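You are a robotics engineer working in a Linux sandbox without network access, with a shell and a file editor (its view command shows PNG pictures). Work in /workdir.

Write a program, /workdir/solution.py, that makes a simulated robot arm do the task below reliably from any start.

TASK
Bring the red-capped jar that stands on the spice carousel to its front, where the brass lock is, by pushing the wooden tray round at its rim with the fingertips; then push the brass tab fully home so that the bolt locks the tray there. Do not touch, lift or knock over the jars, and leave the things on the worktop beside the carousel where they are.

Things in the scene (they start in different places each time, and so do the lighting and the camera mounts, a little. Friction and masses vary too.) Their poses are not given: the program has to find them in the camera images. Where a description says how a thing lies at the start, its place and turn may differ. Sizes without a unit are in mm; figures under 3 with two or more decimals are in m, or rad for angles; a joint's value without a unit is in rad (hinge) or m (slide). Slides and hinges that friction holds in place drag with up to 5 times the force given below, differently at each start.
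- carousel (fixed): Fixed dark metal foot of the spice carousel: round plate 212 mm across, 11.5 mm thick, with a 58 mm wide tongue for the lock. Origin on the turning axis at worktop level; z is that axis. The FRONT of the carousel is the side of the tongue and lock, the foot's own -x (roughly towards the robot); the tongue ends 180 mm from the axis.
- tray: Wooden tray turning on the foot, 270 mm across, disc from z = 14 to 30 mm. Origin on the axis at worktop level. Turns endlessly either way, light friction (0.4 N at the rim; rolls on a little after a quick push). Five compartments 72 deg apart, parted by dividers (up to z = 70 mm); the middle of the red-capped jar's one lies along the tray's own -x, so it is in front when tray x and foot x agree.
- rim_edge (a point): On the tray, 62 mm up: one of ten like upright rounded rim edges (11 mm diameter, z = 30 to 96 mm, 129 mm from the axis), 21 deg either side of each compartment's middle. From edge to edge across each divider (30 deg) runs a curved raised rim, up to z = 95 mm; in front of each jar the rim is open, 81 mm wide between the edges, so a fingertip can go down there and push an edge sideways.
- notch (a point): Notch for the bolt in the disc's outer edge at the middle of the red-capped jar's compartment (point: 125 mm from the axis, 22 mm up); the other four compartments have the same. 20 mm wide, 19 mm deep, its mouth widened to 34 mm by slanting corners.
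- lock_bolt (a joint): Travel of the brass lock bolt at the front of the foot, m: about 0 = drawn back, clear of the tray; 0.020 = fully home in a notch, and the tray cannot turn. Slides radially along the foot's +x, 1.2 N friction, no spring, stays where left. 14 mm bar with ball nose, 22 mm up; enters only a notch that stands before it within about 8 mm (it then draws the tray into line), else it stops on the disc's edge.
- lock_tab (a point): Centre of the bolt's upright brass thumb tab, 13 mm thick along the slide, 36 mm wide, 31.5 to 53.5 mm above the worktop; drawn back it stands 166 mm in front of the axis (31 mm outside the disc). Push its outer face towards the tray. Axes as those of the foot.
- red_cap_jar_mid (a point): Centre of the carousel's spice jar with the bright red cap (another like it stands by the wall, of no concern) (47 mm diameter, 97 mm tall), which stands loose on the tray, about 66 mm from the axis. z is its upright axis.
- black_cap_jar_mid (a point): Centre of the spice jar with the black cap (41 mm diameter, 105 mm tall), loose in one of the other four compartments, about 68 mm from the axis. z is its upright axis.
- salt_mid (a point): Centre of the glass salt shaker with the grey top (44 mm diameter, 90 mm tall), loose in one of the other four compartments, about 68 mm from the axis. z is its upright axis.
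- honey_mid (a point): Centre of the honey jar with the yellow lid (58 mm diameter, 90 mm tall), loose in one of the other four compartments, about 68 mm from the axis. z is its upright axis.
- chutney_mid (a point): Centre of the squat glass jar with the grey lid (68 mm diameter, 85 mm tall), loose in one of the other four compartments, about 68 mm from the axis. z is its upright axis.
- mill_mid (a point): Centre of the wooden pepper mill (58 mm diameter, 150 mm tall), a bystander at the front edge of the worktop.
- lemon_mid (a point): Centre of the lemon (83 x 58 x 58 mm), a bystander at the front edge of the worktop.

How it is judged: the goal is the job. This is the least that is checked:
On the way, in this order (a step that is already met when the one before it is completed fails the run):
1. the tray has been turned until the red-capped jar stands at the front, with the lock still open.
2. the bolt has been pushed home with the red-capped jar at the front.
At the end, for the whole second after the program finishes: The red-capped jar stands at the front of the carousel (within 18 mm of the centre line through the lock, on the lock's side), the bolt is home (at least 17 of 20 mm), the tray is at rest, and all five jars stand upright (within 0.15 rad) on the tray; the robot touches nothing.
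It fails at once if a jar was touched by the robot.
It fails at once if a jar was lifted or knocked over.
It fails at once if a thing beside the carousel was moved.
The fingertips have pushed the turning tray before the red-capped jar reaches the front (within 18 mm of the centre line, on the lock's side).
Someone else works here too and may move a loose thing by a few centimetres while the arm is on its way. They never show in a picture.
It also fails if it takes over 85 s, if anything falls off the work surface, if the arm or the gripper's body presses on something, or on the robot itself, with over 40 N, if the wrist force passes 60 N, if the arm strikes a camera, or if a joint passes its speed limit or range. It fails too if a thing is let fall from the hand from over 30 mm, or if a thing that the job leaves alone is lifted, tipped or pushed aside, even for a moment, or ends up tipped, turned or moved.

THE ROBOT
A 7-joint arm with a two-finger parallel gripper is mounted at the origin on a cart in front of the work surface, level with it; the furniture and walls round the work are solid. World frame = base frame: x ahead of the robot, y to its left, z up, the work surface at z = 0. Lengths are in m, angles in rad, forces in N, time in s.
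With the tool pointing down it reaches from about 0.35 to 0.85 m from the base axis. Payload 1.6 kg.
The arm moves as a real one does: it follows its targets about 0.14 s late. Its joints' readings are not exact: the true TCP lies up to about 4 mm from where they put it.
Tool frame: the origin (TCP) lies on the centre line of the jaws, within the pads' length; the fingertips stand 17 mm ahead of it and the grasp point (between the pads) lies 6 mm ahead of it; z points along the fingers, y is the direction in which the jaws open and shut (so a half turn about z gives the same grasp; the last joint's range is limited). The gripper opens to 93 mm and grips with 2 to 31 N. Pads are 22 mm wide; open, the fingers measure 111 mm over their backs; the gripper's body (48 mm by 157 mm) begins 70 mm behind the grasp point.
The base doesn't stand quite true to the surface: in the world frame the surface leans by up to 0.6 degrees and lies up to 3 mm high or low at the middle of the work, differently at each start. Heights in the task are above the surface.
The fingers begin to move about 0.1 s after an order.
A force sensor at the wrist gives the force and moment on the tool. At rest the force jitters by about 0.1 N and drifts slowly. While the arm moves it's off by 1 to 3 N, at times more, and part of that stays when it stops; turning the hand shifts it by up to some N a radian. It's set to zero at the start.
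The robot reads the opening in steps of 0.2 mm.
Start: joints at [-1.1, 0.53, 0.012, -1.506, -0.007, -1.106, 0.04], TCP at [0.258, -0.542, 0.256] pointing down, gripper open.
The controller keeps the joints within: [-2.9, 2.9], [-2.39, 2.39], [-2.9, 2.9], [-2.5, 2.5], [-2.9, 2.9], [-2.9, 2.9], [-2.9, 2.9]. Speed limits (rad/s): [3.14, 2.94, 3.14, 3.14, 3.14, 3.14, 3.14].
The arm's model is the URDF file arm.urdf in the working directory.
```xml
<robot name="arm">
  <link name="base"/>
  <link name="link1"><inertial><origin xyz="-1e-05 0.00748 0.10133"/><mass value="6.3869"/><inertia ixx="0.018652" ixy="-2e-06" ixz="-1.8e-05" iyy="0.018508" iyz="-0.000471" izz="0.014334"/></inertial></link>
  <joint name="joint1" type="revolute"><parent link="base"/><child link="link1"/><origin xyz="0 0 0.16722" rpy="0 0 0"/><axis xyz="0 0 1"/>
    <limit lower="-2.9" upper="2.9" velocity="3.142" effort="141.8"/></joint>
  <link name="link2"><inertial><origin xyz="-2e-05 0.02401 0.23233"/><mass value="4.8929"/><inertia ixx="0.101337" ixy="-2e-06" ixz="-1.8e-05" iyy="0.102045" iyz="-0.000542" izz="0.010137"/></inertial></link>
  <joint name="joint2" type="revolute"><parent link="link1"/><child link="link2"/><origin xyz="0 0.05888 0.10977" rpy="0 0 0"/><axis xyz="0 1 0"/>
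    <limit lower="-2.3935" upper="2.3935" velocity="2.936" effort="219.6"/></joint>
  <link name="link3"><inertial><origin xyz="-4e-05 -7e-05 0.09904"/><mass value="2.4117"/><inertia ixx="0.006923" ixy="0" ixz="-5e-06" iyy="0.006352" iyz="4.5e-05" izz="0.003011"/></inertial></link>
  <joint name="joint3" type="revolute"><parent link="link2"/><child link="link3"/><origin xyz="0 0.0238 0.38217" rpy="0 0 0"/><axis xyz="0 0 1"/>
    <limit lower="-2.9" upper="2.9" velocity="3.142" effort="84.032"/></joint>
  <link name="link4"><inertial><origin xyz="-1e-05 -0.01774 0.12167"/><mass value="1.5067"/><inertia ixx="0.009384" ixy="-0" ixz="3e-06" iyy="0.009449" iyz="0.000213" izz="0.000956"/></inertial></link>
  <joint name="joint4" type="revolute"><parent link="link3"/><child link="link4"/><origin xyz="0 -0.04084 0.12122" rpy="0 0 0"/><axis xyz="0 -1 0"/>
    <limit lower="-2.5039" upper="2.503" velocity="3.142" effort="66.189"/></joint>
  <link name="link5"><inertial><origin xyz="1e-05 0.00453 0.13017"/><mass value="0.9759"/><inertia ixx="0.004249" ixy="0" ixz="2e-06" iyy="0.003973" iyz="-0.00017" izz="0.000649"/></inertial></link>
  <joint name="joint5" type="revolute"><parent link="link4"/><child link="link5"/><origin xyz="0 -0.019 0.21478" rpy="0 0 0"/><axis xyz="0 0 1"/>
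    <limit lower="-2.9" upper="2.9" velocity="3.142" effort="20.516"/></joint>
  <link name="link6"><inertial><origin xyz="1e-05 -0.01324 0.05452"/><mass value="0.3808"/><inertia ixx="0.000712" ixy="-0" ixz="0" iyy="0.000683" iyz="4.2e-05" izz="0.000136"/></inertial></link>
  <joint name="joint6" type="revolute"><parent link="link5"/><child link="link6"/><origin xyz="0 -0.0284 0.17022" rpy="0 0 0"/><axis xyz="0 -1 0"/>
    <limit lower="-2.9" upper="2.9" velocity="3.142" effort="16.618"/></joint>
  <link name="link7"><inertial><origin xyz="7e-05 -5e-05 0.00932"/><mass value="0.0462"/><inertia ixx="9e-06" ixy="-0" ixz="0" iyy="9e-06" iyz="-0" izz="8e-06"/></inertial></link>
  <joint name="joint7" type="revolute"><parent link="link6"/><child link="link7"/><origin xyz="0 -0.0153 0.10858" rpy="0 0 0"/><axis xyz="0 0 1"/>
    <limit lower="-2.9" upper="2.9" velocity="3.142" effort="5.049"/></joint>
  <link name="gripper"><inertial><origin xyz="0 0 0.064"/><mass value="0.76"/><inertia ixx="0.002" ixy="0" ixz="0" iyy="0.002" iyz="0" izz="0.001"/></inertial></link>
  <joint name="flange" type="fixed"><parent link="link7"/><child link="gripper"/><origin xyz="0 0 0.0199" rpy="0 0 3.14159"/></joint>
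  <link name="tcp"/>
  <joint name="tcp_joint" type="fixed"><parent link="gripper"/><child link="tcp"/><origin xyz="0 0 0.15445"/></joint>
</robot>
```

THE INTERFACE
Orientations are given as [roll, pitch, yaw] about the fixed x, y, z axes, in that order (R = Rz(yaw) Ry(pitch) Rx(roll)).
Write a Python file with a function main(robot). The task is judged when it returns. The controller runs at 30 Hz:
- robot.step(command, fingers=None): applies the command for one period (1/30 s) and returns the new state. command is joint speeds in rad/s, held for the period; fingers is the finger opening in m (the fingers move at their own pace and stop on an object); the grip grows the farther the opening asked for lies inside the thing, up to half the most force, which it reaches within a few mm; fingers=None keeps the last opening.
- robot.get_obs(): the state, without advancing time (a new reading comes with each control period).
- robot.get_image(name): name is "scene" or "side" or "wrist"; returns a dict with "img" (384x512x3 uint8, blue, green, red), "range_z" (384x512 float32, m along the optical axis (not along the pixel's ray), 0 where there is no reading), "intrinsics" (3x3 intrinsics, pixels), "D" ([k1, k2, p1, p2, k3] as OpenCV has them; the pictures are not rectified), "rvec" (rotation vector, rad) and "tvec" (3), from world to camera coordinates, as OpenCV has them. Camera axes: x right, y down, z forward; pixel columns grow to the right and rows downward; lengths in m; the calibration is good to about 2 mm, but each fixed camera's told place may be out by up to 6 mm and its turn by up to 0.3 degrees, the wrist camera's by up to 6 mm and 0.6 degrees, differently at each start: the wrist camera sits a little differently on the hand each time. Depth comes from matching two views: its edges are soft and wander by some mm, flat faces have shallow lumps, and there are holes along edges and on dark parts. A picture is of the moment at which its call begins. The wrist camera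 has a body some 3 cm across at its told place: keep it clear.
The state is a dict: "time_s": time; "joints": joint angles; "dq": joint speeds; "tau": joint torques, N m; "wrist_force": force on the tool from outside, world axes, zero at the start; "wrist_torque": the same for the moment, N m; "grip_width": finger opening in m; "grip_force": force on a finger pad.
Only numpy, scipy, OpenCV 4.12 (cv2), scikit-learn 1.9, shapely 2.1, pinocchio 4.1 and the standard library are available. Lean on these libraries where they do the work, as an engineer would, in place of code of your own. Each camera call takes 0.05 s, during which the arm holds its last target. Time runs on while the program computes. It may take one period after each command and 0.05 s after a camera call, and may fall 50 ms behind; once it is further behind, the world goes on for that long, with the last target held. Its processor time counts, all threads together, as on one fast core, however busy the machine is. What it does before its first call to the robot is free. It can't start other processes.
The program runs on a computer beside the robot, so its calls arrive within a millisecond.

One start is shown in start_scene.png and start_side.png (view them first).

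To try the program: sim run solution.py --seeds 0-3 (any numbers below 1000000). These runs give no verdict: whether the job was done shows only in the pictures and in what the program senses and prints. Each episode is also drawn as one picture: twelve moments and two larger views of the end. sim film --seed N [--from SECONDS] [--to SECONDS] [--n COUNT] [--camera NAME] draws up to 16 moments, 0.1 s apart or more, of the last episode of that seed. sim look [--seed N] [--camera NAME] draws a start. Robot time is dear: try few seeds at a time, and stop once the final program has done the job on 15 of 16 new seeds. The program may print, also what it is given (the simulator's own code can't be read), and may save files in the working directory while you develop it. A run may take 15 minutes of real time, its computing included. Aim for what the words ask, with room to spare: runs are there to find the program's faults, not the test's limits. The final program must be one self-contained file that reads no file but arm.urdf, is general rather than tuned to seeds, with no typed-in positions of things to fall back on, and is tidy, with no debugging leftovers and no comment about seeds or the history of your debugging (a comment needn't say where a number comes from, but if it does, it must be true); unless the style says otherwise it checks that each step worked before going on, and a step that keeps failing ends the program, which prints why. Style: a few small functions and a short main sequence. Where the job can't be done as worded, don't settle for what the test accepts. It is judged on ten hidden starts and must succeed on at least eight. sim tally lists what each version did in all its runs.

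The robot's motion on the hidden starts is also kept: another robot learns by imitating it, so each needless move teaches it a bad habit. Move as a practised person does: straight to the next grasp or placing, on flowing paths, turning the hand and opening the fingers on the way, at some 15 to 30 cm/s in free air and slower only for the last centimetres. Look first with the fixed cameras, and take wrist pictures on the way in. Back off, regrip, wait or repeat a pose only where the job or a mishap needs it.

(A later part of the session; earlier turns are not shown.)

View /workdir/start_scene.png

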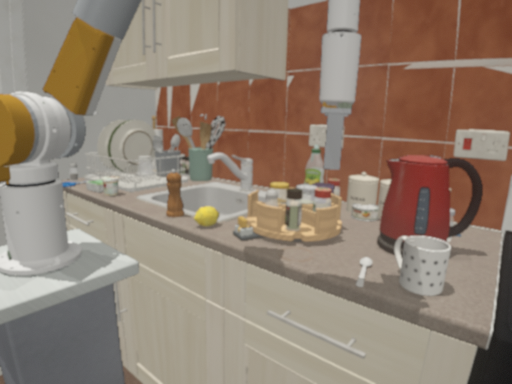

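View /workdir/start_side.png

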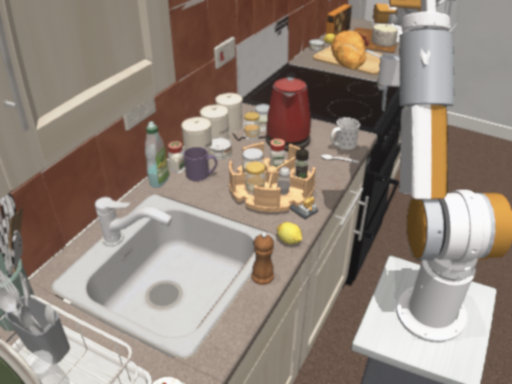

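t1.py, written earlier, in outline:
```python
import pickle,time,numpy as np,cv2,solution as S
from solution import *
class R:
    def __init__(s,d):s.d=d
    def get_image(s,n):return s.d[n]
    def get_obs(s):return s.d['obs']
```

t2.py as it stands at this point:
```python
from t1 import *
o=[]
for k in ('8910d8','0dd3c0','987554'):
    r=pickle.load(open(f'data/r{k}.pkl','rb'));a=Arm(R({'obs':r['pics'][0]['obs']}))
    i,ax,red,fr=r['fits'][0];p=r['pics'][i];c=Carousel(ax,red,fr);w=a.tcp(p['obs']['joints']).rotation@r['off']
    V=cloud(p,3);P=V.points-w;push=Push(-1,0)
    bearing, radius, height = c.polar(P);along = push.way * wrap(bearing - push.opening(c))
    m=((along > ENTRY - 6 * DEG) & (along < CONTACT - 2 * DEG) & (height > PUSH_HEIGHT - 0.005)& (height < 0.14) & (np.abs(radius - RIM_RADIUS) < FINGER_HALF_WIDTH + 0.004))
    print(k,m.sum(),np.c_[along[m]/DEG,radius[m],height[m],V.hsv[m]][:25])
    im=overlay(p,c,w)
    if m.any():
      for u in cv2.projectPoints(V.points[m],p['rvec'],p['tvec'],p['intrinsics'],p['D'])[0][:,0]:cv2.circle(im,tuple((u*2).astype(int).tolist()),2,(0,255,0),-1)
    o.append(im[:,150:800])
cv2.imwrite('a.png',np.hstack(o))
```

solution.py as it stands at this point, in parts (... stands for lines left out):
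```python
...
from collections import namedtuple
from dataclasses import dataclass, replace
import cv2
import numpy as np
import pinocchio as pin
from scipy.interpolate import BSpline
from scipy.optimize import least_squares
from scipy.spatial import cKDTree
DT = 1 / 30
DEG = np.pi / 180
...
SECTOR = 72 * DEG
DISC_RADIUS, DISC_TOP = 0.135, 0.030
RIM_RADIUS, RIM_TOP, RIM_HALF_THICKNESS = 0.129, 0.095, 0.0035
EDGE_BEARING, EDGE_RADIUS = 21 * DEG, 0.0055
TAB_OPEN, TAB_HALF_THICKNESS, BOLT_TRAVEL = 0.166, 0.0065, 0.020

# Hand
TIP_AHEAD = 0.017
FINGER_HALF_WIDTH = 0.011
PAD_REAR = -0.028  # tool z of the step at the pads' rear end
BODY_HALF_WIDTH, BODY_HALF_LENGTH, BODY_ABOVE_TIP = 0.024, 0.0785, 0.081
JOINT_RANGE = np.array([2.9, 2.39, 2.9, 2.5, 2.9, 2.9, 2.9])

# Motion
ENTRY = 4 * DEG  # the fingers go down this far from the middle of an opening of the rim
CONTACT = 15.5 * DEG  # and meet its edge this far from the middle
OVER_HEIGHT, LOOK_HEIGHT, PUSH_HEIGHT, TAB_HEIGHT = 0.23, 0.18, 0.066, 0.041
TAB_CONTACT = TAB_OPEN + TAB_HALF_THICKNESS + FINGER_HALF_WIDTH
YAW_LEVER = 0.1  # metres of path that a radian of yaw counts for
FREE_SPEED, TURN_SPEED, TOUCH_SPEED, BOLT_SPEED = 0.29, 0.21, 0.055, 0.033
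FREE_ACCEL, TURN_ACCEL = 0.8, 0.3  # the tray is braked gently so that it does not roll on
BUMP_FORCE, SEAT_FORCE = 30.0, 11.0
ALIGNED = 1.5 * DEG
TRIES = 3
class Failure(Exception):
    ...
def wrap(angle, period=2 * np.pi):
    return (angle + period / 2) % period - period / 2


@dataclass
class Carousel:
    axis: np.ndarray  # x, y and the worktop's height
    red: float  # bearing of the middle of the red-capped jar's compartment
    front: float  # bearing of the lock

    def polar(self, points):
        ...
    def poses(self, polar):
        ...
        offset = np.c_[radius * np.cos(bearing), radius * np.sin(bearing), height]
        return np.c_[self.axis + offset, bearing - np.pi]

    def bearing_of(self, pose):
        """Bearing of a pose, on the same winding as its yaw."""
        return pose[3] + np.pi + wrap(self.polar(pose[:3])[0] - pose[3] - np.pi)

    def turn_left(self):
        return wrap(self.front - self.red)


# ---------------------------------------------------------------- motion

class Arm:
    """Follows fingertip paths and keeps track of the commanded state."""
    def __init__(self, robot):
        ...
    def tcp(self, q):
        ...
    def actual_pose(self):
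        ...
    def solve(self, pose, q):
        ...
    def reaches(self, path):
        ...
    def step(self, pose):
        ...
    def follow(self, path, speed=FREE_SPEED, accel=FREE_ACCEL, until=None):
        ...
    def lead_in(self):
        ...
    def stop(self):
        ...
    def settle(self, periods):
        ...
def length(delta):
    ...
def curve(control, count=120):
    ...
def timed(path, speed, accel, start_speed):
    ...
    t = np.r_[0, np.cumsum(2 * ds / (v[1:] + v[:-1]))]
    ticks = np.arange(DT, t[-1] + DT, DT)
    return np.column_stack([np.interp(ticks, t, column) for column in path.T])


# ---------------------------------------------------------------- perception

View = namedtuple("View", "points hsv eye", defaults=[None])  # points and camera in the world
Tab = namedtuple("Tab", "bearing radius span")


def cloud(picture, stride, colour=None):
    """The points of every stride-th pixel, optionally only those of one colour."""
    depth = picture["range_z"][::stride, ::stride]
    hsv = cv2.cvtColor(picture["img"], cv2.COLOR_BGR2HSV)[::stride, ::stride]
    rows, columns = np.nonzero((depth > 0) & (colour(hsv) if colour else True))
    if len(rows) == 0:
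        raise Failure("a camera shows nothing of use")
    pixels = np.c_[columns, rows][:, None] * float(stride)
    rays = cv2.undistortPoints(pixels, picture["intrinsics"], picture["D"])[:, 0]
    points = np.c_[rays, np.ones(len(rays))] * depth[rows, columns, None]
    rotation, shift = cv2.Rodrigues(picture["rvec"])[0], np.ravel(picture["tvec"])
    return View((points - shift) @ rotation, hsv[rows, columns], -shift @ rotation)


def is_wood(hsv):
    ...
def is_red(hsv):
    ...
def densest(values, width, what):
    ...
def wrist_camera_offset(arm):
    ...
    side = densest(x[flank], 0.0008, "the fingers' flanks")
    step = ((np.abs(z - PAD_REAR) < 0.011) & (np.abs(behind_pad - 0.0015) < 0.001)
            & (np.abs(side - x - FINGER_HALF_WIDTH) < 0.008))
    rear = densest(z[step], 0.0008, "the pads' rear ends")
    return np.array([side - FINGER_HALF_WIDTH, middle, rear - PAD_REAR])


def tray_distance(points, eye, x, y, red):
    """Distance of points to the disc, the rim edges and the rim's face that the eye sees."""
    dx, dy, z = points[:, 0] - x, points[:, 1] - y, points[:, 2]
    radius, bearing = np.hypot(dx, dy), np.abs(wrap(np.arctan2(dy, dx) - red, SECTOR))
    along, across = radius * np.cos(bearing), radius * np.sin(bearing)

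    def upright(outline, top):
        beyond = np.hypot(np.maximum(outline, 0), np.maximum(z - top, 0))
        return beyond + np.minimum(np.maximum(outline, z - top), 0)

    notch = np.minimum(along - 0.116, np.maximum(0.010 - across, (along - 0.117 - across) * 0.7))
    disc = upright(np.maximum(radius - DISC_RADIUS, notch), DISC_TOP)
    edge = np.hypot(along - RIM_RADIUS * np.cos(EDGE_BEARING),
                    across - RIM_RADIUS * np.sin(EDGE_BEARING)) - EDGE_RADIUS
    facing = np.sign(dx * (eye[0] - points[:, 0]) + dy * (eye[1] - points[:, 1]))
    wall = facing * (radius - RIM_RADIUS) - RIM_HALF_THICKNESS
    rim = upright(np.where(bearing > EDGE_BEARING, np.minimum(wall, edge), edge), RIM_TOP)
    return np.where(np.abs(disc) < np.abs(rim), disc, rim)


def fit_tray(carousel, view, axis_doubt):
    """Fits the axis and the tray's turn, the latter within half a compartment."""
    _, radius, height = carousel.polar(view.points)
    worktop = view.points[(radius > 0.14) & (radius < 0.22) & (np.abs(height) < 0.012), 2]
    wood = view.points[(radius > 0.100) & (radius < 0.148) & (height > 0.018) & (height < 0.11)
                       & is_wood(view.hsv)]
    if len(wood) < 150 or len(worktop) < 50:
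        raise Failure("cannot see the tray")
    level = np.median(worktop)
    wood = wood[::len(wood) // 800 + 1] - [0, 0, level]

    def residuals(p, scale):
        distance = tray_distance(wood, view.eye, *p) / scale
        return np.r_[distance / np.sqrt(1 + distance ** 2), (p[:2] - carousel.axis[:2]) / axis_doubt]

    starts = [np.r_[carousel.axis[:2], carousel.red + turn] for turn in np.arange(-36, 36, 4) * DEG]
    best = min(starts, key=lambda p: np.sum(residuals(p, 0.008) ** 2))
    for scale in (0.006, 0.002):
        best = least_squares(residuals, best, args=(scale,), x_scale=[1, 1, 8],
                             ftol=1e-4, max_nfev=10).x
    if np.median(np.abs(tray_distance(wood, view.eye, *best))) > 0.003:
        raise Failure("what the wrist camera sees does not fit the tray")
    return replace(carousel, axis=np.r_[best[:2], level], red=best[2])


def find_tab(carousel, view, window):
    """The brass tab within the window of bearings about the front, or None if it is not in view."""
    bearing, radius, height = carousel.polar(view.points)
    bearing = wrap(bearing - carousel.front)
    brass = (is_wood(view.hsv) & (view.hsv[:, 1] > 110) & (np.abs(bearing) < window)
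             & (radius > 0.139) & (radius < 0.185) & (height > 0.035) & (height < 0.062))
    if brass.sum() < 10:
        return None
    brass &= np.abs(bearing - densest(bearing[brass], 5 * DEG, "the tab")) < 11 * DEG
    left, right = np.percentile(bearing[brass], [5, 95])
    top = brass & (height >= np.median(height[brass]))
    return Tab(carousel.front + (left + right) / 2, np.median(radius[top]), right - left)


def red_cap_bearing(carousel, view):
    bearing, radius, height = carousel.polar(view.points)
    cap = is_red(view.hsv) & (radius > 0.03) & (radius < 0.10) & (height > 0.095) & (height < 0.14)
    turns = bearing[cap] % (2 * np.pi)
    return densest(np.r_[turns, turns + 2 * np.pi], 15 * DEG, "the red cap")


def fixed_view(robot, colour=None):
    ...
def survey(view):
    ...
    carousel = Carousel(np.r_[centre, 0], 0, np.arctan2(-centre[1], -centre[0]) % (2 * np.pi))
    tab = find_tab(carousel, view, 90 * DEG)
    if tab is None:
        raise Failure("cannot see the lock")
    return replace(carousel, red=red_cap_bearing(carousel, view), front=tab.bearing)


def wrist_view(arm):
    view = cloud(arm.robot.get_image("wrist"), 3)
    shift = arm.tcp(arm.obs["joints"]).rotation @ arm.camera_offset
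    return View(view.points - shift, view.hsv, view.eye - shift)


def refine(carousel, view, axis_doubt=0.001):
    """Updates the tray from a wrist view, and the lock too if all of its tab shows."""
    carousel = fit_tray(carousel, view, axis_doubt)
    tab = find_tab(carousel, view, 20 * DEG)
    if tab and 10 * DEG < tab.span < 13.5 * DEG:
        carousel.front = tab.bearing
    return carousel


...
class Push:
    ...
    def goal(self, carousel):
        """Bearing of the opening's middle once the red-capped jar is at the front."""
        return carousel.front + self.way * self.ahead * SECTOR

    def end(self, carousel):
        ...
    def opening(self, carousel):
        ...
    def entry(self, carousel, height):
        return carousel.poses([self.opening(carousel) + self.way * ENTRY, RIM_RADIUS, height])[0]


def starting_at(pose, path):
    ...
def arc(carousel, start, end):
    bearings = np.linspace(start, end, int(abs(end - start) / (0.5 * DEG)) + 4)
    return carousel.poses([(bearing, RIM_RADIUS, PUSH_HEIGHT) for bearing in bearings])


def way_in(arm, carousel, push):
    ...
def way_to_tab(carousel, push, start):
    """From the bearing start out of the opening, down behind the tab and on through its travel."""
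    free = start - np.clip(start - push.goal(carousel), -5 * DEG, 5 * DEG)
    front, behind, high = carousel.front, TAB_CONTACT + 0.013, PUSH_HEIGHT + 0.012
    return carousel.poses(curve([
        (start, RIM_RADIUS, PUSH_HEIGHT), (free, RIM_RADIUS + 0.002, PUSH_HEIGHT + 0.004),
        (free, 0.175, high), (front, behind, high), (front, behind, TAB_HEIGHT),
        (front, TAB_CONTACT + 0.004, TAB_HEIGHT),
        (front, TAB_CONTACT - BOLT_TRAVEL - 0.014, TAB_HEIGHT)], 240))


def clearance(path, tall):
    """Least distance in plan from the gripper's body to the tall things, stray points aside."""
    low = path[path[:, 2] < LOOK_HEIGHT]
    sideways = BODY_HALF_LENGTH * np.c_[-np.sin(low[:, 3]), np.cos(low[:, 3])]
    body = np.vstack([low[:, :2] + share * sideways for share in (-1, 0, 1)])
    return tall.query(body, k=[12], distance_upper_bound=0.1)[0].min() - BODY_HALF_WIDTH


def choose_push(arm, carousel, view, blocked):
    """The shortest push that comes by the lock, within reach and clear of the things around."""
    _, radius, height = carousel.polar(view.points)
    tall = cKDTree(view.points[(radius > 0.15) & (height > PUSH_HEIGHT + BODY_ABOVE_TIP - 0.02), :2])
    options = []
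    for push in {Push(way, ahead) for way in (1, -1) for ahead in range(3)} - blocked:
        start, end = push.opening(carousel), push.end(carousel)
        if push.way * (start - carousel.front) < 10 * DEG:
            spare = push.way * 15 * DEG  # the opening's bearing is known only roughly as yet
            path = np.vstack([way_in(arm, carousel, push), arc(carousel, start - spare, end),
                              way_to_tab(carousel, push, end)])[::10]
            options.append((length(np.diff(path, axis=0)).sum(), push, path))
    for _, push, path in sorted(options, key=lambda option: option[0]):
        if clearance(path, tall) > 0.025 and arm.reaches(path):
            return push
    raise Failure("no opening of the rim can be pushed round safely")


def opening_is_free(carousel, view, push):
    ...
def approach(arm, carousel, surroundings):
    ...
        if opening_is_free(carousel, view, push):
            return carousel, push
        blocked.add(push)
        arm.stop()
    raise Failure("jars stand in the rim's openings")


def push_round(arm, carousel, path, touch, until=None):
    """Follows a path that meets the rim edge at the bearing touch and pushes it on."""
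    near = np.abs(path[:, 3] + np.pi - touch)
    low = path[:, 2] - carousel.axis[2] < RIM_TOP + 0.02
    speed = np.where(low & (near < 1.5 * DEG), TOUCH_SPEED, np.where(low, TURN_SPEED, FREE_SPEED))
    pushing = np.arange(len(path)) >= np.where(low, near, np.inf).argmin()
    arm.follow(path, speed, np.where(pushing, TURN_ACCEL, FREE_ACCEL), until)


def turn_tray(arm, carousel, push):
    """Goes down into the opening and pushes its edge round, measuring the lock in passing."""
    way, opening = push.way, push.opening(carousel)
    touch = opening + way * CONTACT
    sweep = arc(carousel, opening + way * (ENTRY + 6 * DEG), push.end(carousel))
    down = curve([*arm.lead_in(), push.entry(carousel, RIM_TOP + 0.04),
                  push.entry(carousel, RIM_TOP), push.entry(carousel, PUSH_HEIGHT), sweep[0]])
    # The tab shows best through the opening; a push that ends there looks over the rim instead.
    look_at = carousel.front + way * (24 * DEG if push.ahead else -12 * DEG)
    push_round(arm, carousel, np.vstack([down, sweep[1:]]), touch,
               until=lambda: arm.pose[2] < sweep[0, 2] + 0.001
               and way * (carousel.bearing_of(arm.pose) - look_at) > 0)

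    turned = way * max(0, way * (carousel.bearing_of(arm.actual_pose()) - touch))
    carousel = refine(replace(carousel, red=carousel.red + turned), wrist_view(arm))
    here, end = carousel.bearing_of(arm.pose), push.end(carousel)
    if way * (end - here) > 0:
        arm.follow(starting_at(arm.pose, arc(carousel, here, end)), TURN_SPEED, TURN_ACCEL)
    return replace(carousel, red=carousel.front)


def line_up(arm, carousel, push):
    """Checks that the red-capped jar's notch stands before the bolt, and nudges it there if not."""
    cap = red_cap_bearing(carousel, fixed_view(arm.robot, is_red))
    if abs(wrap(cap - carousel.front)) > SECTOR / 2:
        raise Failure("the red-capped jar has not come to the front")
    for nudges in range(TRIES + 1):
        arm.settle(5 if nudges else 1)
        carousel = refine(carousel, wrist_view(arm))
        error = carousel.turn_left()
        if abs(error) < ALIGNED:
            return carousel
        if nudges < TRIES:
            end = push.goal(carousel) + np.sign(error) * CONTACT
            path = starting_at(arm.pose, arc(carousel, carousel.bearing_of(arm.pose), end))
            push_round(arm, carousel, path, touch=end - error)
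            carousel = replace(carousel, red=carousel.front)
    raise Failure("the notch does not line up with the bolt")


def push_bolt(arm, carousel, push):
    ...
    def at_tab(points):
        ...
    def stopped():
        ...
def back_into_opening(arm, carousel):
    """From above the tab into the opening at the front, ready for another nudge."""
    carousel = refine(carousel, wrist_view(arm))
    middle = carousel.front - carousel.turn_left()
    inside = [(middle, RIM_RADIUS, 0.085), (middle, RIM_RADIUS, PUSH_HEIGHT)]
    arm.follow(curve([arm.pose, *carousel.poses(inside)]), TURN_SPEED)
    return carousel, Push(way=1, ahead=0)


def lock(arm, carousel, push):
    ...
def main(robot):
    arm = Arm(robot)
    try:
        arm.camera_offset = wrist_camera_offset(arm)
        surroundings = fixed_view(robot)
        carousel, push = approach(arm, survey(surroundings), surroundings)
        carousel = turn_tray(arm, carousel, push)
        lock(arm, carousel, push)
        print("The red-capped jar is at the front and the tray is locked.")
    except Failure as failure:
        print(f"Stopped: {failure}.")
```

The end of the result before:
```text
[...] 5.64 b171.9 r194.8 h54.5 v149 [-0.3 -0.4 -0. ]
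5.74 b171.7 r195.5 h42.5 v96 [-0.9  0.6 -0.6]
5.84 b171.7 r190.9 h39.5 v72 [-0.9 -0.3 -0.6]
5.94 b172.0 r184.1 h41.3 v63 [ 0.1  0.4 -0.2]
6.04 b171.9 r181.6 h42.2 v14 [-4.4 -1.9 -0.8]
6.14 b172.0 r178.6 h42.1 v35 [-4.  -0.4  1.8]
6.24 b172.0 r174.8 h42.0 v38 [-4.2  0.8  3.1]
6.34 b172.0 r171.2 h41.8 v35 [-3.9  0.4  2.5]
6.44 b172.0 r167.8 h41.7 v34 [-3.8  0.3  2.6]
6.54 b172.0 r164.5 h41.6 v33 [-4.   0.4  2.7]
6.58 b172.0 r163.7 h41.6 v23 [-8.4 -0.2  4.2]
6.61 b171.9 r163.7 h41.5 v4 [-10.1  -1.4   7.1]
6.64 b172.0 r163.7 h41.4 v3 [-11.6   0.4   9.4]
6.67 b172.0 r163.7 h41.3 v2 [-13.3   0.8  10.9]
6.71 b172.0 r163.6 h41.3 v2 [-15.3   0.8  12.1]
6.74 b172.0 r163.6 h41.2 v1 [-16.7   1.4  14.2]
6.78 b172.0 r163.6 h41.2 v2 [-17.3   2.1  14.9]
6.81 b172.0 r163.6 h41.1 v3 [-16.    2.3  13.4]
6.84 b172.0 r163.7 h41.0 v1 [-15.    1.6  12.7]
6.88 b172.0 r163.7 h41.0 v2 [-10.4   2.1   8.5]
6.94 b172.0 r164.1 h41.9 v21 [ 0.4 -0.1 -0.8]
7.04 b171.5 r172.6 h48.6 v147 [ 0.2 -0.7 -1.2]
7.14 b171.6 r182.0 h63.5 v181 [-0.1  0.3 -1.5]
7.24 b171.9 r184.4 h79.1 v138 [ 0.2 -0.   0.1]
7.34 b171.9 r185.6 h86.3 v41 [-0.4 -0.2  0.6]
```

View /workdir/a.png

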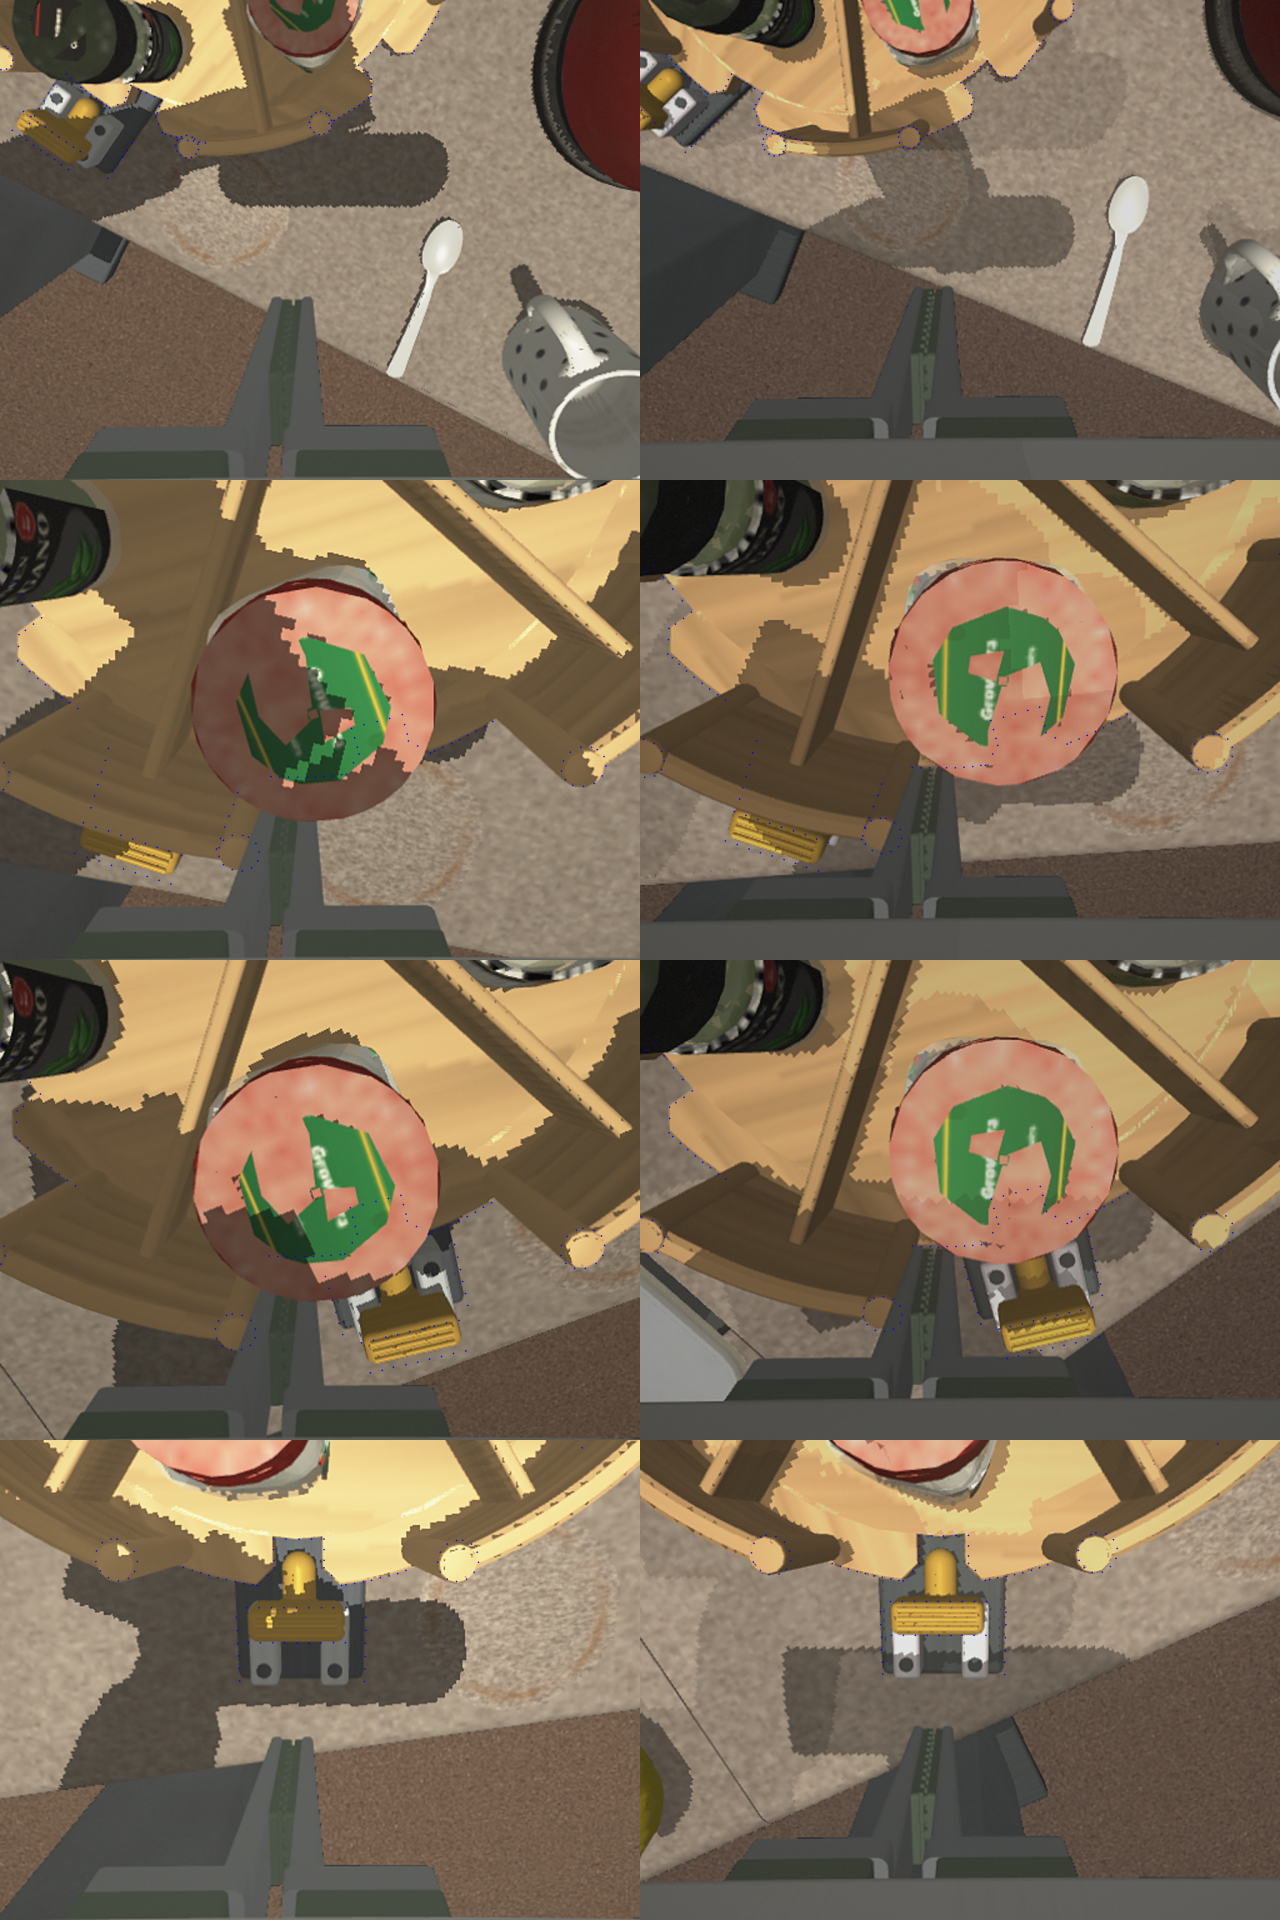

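```bash
cd /workdir; sim film --seed 3 --from 2.3 --to 5.3 --n 16 --camera wrist; python - <<'E'
import pickle,cv2,numpy as np
o=[]
for s in(0,1):
    d=pickle.load(open(f'data/e{s}.pkl','rb'))
    o.append(np.hstack([cv2.resize(d[n]['img'][b],(480,400),interpolation=cv2.INTER_CUBIC) for n,b in(('side',np.s_[135:195,225:297]),('side2',np.s_[135:195,225:297]),('scene',np.s_[165:215,275:335]),('scene2',np.s_[165:215,275:335]))]))
cv2.imwrite('b.png',np.vstack(o))
E
```

View /workdir/b.png

View /workdir/pics/part_2_3.png

```text
picture: /workdir/pics/part_2_3.png
```

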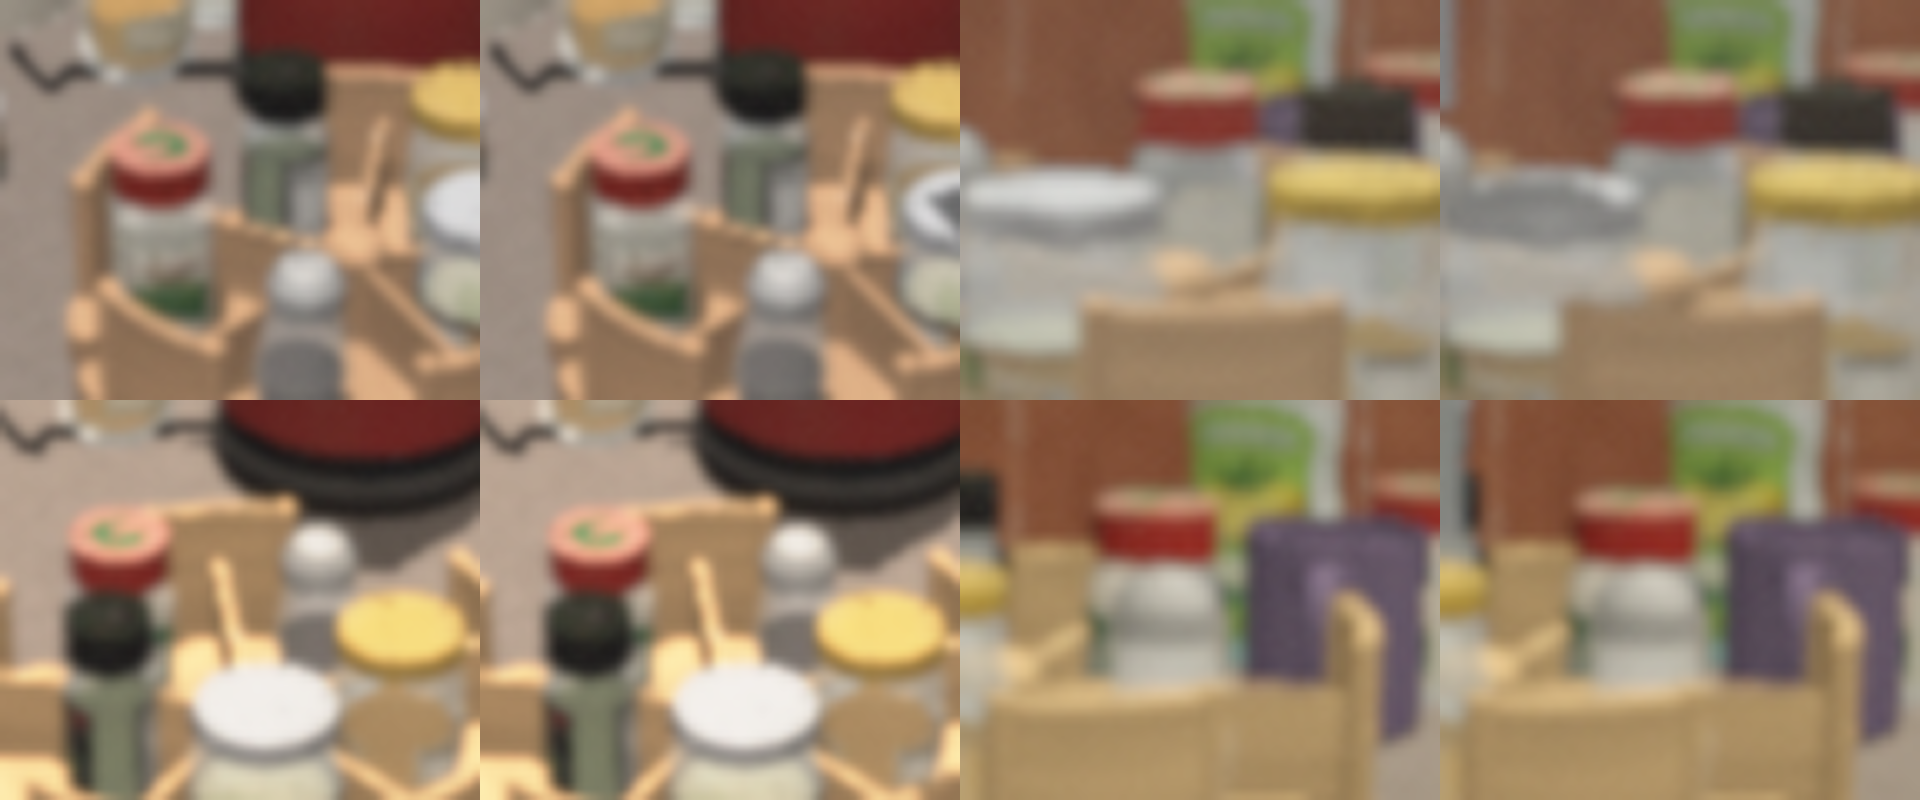

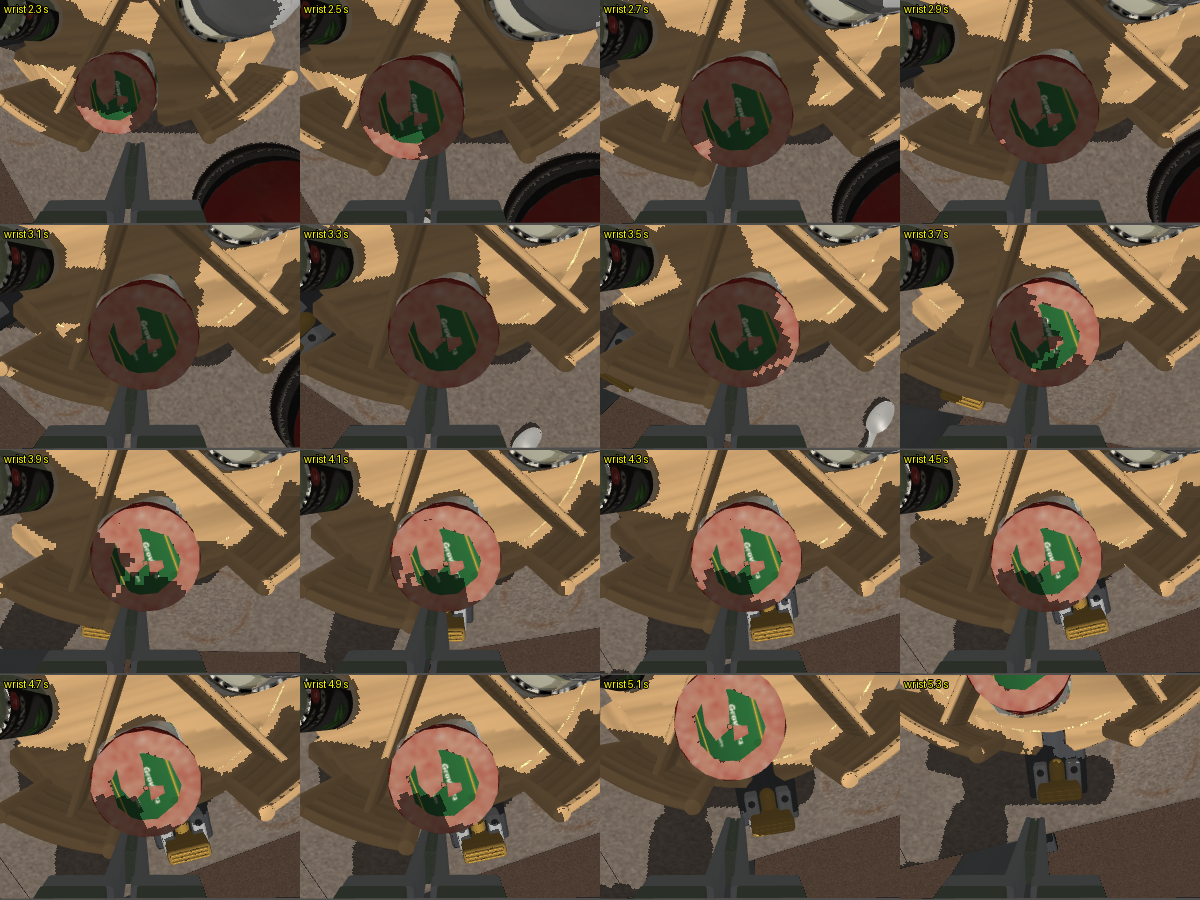

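```bash
cd /workdir; python - <<'E'
s=open('solution.py').read()
def rep(a,b,n=1):
    global s
    assert s.count(a)==n,(a,s.count(a));s=s.replace(a,b)
def between(a,b,new):
    global s
    i=s.index(a);j=s.index(b,i);s=s[:i]+new+s[j:]
rep('''View = namedtuple("View", "points hsv eye", defaults=[None])  # points and camera in the world''',
'''View = namedtuple("View", "points hsv eyes")  # world points, their colours, their cameras' places''')
rep('''    return View((points - shift) @ rotation, hsv[rows, columns], -shift @ rotation)
''','''    eyes = np.broadcast_to(-shift @ rotation, points.shape)
    return View(points @ rotation + eyes, hsv[rows, columns], eyes)
''')
rep("view.eye - shift","view.eyes - shift")
rep("def tray_distance(points, eye,","def tray_distance(points, eyes,")
rep("face that the eye sees","face turned to the camera")
rep("eye[0]","eyes[:, 0]");rep("eye[1]","eyes[:, 1]")
between("def fit_tray","def find_tab",'''def fit_tray(carousel, view, axis_doubt, noise):
    """Fits the axis and the tray's turn, the latter within half a compartment."""
    _, radius, height = carousel.polar(view.points)
    worktop = view.points[(radius > 0.14) & (radius < 0.22) & (np.abs(height) < 0.012), 2]
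    wood = np.flatnonzero((radius > 0.100) & (radius < 0.148) & (height > 0.018) & (height < 0.11)
                          & is_wood(view.hsv))
    if len(wood) < 150 or len(worktop) < 50:
        raise Failure("cannot see the tray")
    level, wood = np.median(worktop), wood[::len(wood) // 800 + 1]
    points, eyes = view.points[wood] - [0, 0, level], view.eyes[wood]

    def residuals(p, scale):
        distance = tray_distance(points, eyes, *p) / scale
        return np.r_[distance / np.sqrt(1 + distance ** 2), (p[:2] - carousel.axis[:2]) / axis_doubt]

    starts = [np.r_[carousel.axis[:2], carousel.red + turn] for turn in np.arange(-36, 36, 4) * DEG]
    best = min(starts, key=lambda p: np.sum(residuals(p, 0.008) ** 2))
    for scale in (0.006, noise):
        best = least_squares(residuals, best, args=(scale,), x_scale=[1, 1, 8],
                             ftol=1e-4, max_nfev=10).x
    if np.median(np.abs(tray_distance(points, eyes, *best))) > 1.5 * noise:
        raise Failure("what the camera sees does not fit the tray")
    return replace(carousel, axis=np.r_[best[:2], level], red=best[2])


''')
between("def red_cap_bearing","def wrist_view",'''def find_red_cap(carousel, views):
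    """Bearing and radius of the red cap, from where the fixed cameras' lines of sight cross."""
    rows, values = [], []
    for view in views:
        _, radius, height = carousel.polar(view.points)
        cap = view.points[is_red(view.hsv) & (radius < 0.135) & (height > 0.095) & (height < 0.14)]
        if len(cap) < 10:
            continue
        sight = (np.median(cap, axis=0) - view.eyes[0])[:2]
        along = sight / np.linalg.norm(sight)
        across = np.array([-along[1], along[0]])
        offsets = cap[:, :2] @ across
        own = np.abs(offsets - densest(offsets, 0.015, "the red cap")) < 1.3 * JAR_RADIUS
        rows += [across, along / 8]  # depth is far less sure than direction
        values += [np.percentile(offsets[own], [5, 95]).mean(),
                   (np.median(cap[own, :2] @ along) + JAR_RADIUS / 2) / 8]
    if not rows:
        raise Failure("cannot see the red cap")
    centre = np.linalg.lstsq(np.array(rows), np.array(values), rcond=None)[0]
    return carousel.polar(np.r_[centre, 0])[:2]


def fixed_views(robot, colour=None):
    return [cloud(robot.get_image(name), 1, colour) for name in ("scene", "side")]


def over_worktop(views):
    """The views' points that lie within reach and not far above the worktop, as one view."""
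    kept = [(np.hypot(*v.points[:, :2].T) < 1.1) & (v.points[:, 2] > -0.015) & (v.points[:, 2] < 0.3)
            for v in views]
    return View(*(np.vstack([a[keep] for a, keep in zip(part, kept)]) for part in zip(*views)))


def find_ring(view):
    """Centre of the ring of wood that the tray's rim makes in plan."""
    cell, extent = 0.004, 1.1
    wood = view.points[is_wood(view.hsv) & (view.points[:, 2] > 0.012) & (view.points[:, 2] < RIM_TOP)]
    bins = np.arange(-extent, extent + cell, cell)
    occupied = np.minimum(np.histogram2d(wood[:, 0], wood[:, 1], (bins, bins))[0], 3)
    radius = np.hypot(*np.mgrid[-44:45, -44:45]) * cell
    ring = np.exp(-0.5 * ((radius - RIM_RADIUS) / 0.005) ** 2) - 0.5 * (abs(radius - 0.16) < 0.015)
    votes = cv2.filter2D(occupied, -1, ring)
    return bins[list(np.unravel_index(votes.argmax(), votes.shape))] + cell / 2


def survey(robot):
    """The carousel as the fixed cameras see it, and a plan view of the tall things around it."""
    views = fixed_views(robot)
    view = over_worktop(views)
    centre = find_ring(view)
    carousel = Carousel(np.r_[centre, 0], 0, np.arctan2(-centre[1], -centre[0]) % (2 * np.pi))
    carousel.red = find_red_cap(carousel, views)[0]
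    carousel = fit_tray(carousel, view, axis_doubt=0.005, noise=0.005)
    tab = find_tab(carousel, view, 90 * DEG)
    if tab is None:
        raise Failure("cannot see the lock")
    bearing, radius = find_red_cap(carousel, views)
    carousel = replace(carousel, front=tab.bearing, jar=(wrap(bearing - carousel.red), radius))
    _, radius, height = carousel.polar(view.points)
    tall = (radius > 0.15) & (height > PUSH_HEIGHT + BODY_ABOVE_TIP - 0.02)
    return carousel, cKDTree(view.points[tall, :2])


''')
rep("fit_tray(carousel, view, axis_doubt)\n","fit_tray(carousel, view, axis_doubt, noise=0.002)\n")
rep('''    front: float  # bearing of the lock
''','''    front: float  # bearing of the lock
    jar: tuple = (0.0, 0.0)  # the red-capped jar's bearing from its compartment's middle, and radius
''')
rep('''    def turn_left(self):
        return wrap(self.front - self.red)
''','''    def aim(self):
        """Where red is to end: at the lock, using the bolt's play to centre a jar that is off."""
        bearing, radius = self.jar
        return self.front - np.sign(bearing) * BOLT_PLAY * (abs(bearing * radius) > 0.008)

    def turn_left(self):
        return wrap(self.aim() - self.red)
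''')
rep("\n# Hand\n","BOLT_PLAY = 1.2 * DEG  # either way, of the tray on the bolt\nJAR_RADIUS = 0.0235\n\n# Hand\n")
rep("return carousel.front + self.way * self.ahead","return carousel.aim() + self.way * self.ahead")
rep("red=carousel.front)","red=carousel.aim())",2)
rep("middle = carousel.front - carousel.turn_left()","middle = carousel.aim() - carousel.turn_left()")
rep("ENTRY = 4 * DEG","PUSH_RADIUS = RIM_RADIUS + 0.004  # a little outside the rim, away from the jars\nENTRY = 7 * DEG")
rep("self.way * ENTRY, RIM_RADIUS","self.way * ENTRY, PUSH_RADIUS")
rep("(bearing, RIM_RADIUS, PUSH_HEIGHT)","(bearing, PUSH_RADIUS, PUSH_HEIGHT)")
rep("(start, RIM_RADIUS, PUSH_HEIGHT), (free, RIM_RADIUS + 0.002,","(start, PUSH_RADIUS, PUSH_HEIGHT), (free, PUSH_RADIUS + 0.002,")
rep("[(middle, RIM_RADIUS, 0.085), (middle, RIM_RADIUS, PUSH_HEIGHT)]","[(middle, PUSH_RADIUS, 0.085), (middle, PUSH_RADIUS, PUSH_HEIGHT)]")
rep("-5 * DEG, 5 * DEG)","-4 * DEG, 4 * DEG)")
rep("ENTRY + 6 * DEG","ENTRY + 5 * DEG")
between("def choose_push","def push_round",'''def finger_gap(way, bearing, radius):
    """Distance in plan from the fingers' place in an opening to points given about its middle."""
    along = way * bearing
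    aside = np.maximum(np.abs(along - (ENTRY + CONTACT) / 2) - (CONTACT - ENTRY) / 2, 0) * radius
    return np.hypot(np.maximum(aside - FINGER_HALF_THICKNESS, 0),
                    np.maximum(np.abs(radius - PUSH_RADIUS) - FINGER_HALF_WIDTH, 0))


def choose_push(arm, carousel, tall, blocked):
    """The shortest push that comes by the lock, within reach and clear of the things around."""
    options = []
    for push in {Push(way, ahead) for way in (1, -1) for ahead in range(3)} - blocked:
        start, end = push.opening(carousel), push.end(carousel)
        crowded = push.ahead == 0 and finger_gap(push.way, *carousel.jar) < JAR_RADIUS + 0.013
        if push.way * (start - carousel.front) < 45 * DEG and not crowded:
            spare = push.way * 8 * DEG  # the wrist camera may yet correct the opening's bearing
            path = np.vstack([way_in(arm, carousel, push), arc(carousel, start - spare, end),
                              way_to_tab(carousel, push, end)])[::10]
            options.append((length(np.diff(path, axis=0)).sum(), push, path))
    for _, push, path in sorted(options, key=lambda option: option[0]):
        if clearance(path, tall) > 0.025 and arm.reaches(path):
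            return push
    raise Failure("no opening of the rim can be pushed round safely")


def opening_is_free(carousel, view, push):
    """Whether no jar's top shows close to where the fingers go down and push."""
    bearing, radius, height = carousel.polar(view.points)
    gap = finger_gap(push.way, wrap(bearing - push.opening(carousel)), radius)
    return np.sum((gap < 0.008) & (height > RIM_TOP + 0.008) & (height < 0.14)) < 10


def approach(arm, carousel, tall):
    """Heads for an opening of the rim and measures the tray on the way in."""
    blocked = set()
    for _ in range(TRIES):
        push = choose_push(arm, carousel, tall, blocked)
        target = push.entry(carousel, LOOK_HEIGHT)
        arm.follow(way_in(arm, carousel, push),
                   until=lambda: arm.pose[2] < target[2] and arm.velocity[2] < 0
                   and length(arm.pose - target) < 0.1)
        view = wrist_view(arm)
        carousel = refine(carousel, view, axis_doubt=0.005)
        if opening_is_free(carousel, view, push):
            return carousel, push
        blocked.add(push)
        arm.stop()
    raise Failure("jars stand in the rim's openings")


''')
rep("FINGER_HALF_WIDTH = 0.011","FINGER_HALF_WIDTH, FINGER_HALF_THICKNESS = 0.011, 0.009")
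rep("cap = red_cap_bearing(carousel, fixed_view(arm.robot, is_red))","cap, _ = find_red_cap(carousel, fixed_views(arm.robot, is_red))")
rep('''        surroundings = fixed_view(robot)
        carousel, push = approach(arm, survey(surroundings), surroundings)
''','''        carousel, tall = survey(robot)
        carousel, push = approach(arm, carousel, tall)
''')
open('solution.py','w').write(s)
E
cat > t4.py <<'E'
from t1 import *
import sys
def load(k):
    r=pickle.load(open(f'data/r{k}.pkl','rb'));ro=R({'obs':r['pics'][0]['obs'],'wrist':r['pics'][0],'scene':r['pics'][1],'side':r['pics'][2]});return r,ro,Arm(ro)
def wv(r,a,i):
    p=r['pics'][i];V=cloud(p,3);w=a.tcp(p['obs']['joints']).rotation@r['off'];return View(V.points-w,V.hsv,V.eyes-w)
if __name__=='__main__':
  for k in sys.argv[1:]:
    r,ro,a=load(k);t=time.process_time();c,tall=survey(ro);p=choose_push(a,c,tall,set());t=time.process_time()-t
    i,ax,red,fr=r['fits'][0];f=Carousel(ax,red,r['fits'][-1][3]);V=wv(r,a,i)
    b,ra,h=f.polar(V.points);cnt=[]
    for j in range(5):
      for w in(1,-1):cnt.append(int(np.sum((finger_gap(w,wrap(b-red-j*SECTOR),ra)<.008)&(h>.103)&(h<.14))))
    print(k,'axis err',np.round((c.axis-ax)*1e3,1),'red err %.1f front err %.1f'%(wrap(c.red-red)/DEG,(c.front-f.front)/DEG),'jar %.0f %.0f'%(c.jar[0]/DEG,c.jar[1]*1e3),p,'gap %.0f'%(1e3*(finger_gap(p.way,*c.jar)-JAR_RADIUS)),cnt,'%.2f'%t)
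E
OMP_NUM_THREADS=1 python t4.py 90e251 60afc8 8910d8 987554 bf4dd7 0dd3c0
```

```text
90e251 axis err [-4.  -2.4 -3.3] red err -1.9 front err 0.2 jar -10 95 Push(way=1, ahead=1) gap 10 [0, 1, 0, 0, 0, 0, 0, 0, 0, 0] 0.43
60afc8 axis err [-2.9 -6.2 -0.8] red err -1.3 front err -0.9 jar 8 79 Push(way=-1, ahead=1) gap 21 [0, 0, 0, 0, 0, 0, 0, 0, 0, 0] 0.34
8910d8 axis err [-7.9  0.8 -3.1] red err -1.2 front err -1.3 jar 4 86 Push(way=-1, ahead=0) gap 13 [68, 16, 0, 0, 0, 0, 0, 0, 0, 0] 0.40
987554 axis err [0.1 3.  3.3] red err 0.6 front err -0.0 jar -12 84 Push(way=-1, ahead=1) gap 14 [0, 0, 0, 0, 0, 0, 0, 0, 0, 6] 0.52
bf4dd7 axis err [-3.8 -0.6 -2.6] red err -2.1 front err 0.1 jar 0 75 Push(way=-1, ahead=0) gap 24 [0, 0, 0, 0, 0, 0, 0, 0, 0, 0] 0.43
0dd3c0 axis err [-2.  -1.5 -3.9] red err 0.2 front err -0.0 jar -9 94 Push(way=-1, ahead=1) gap 5 [0, 14, 0, 0, 0, 0, 0, 0, 0, 0] 0.44
```

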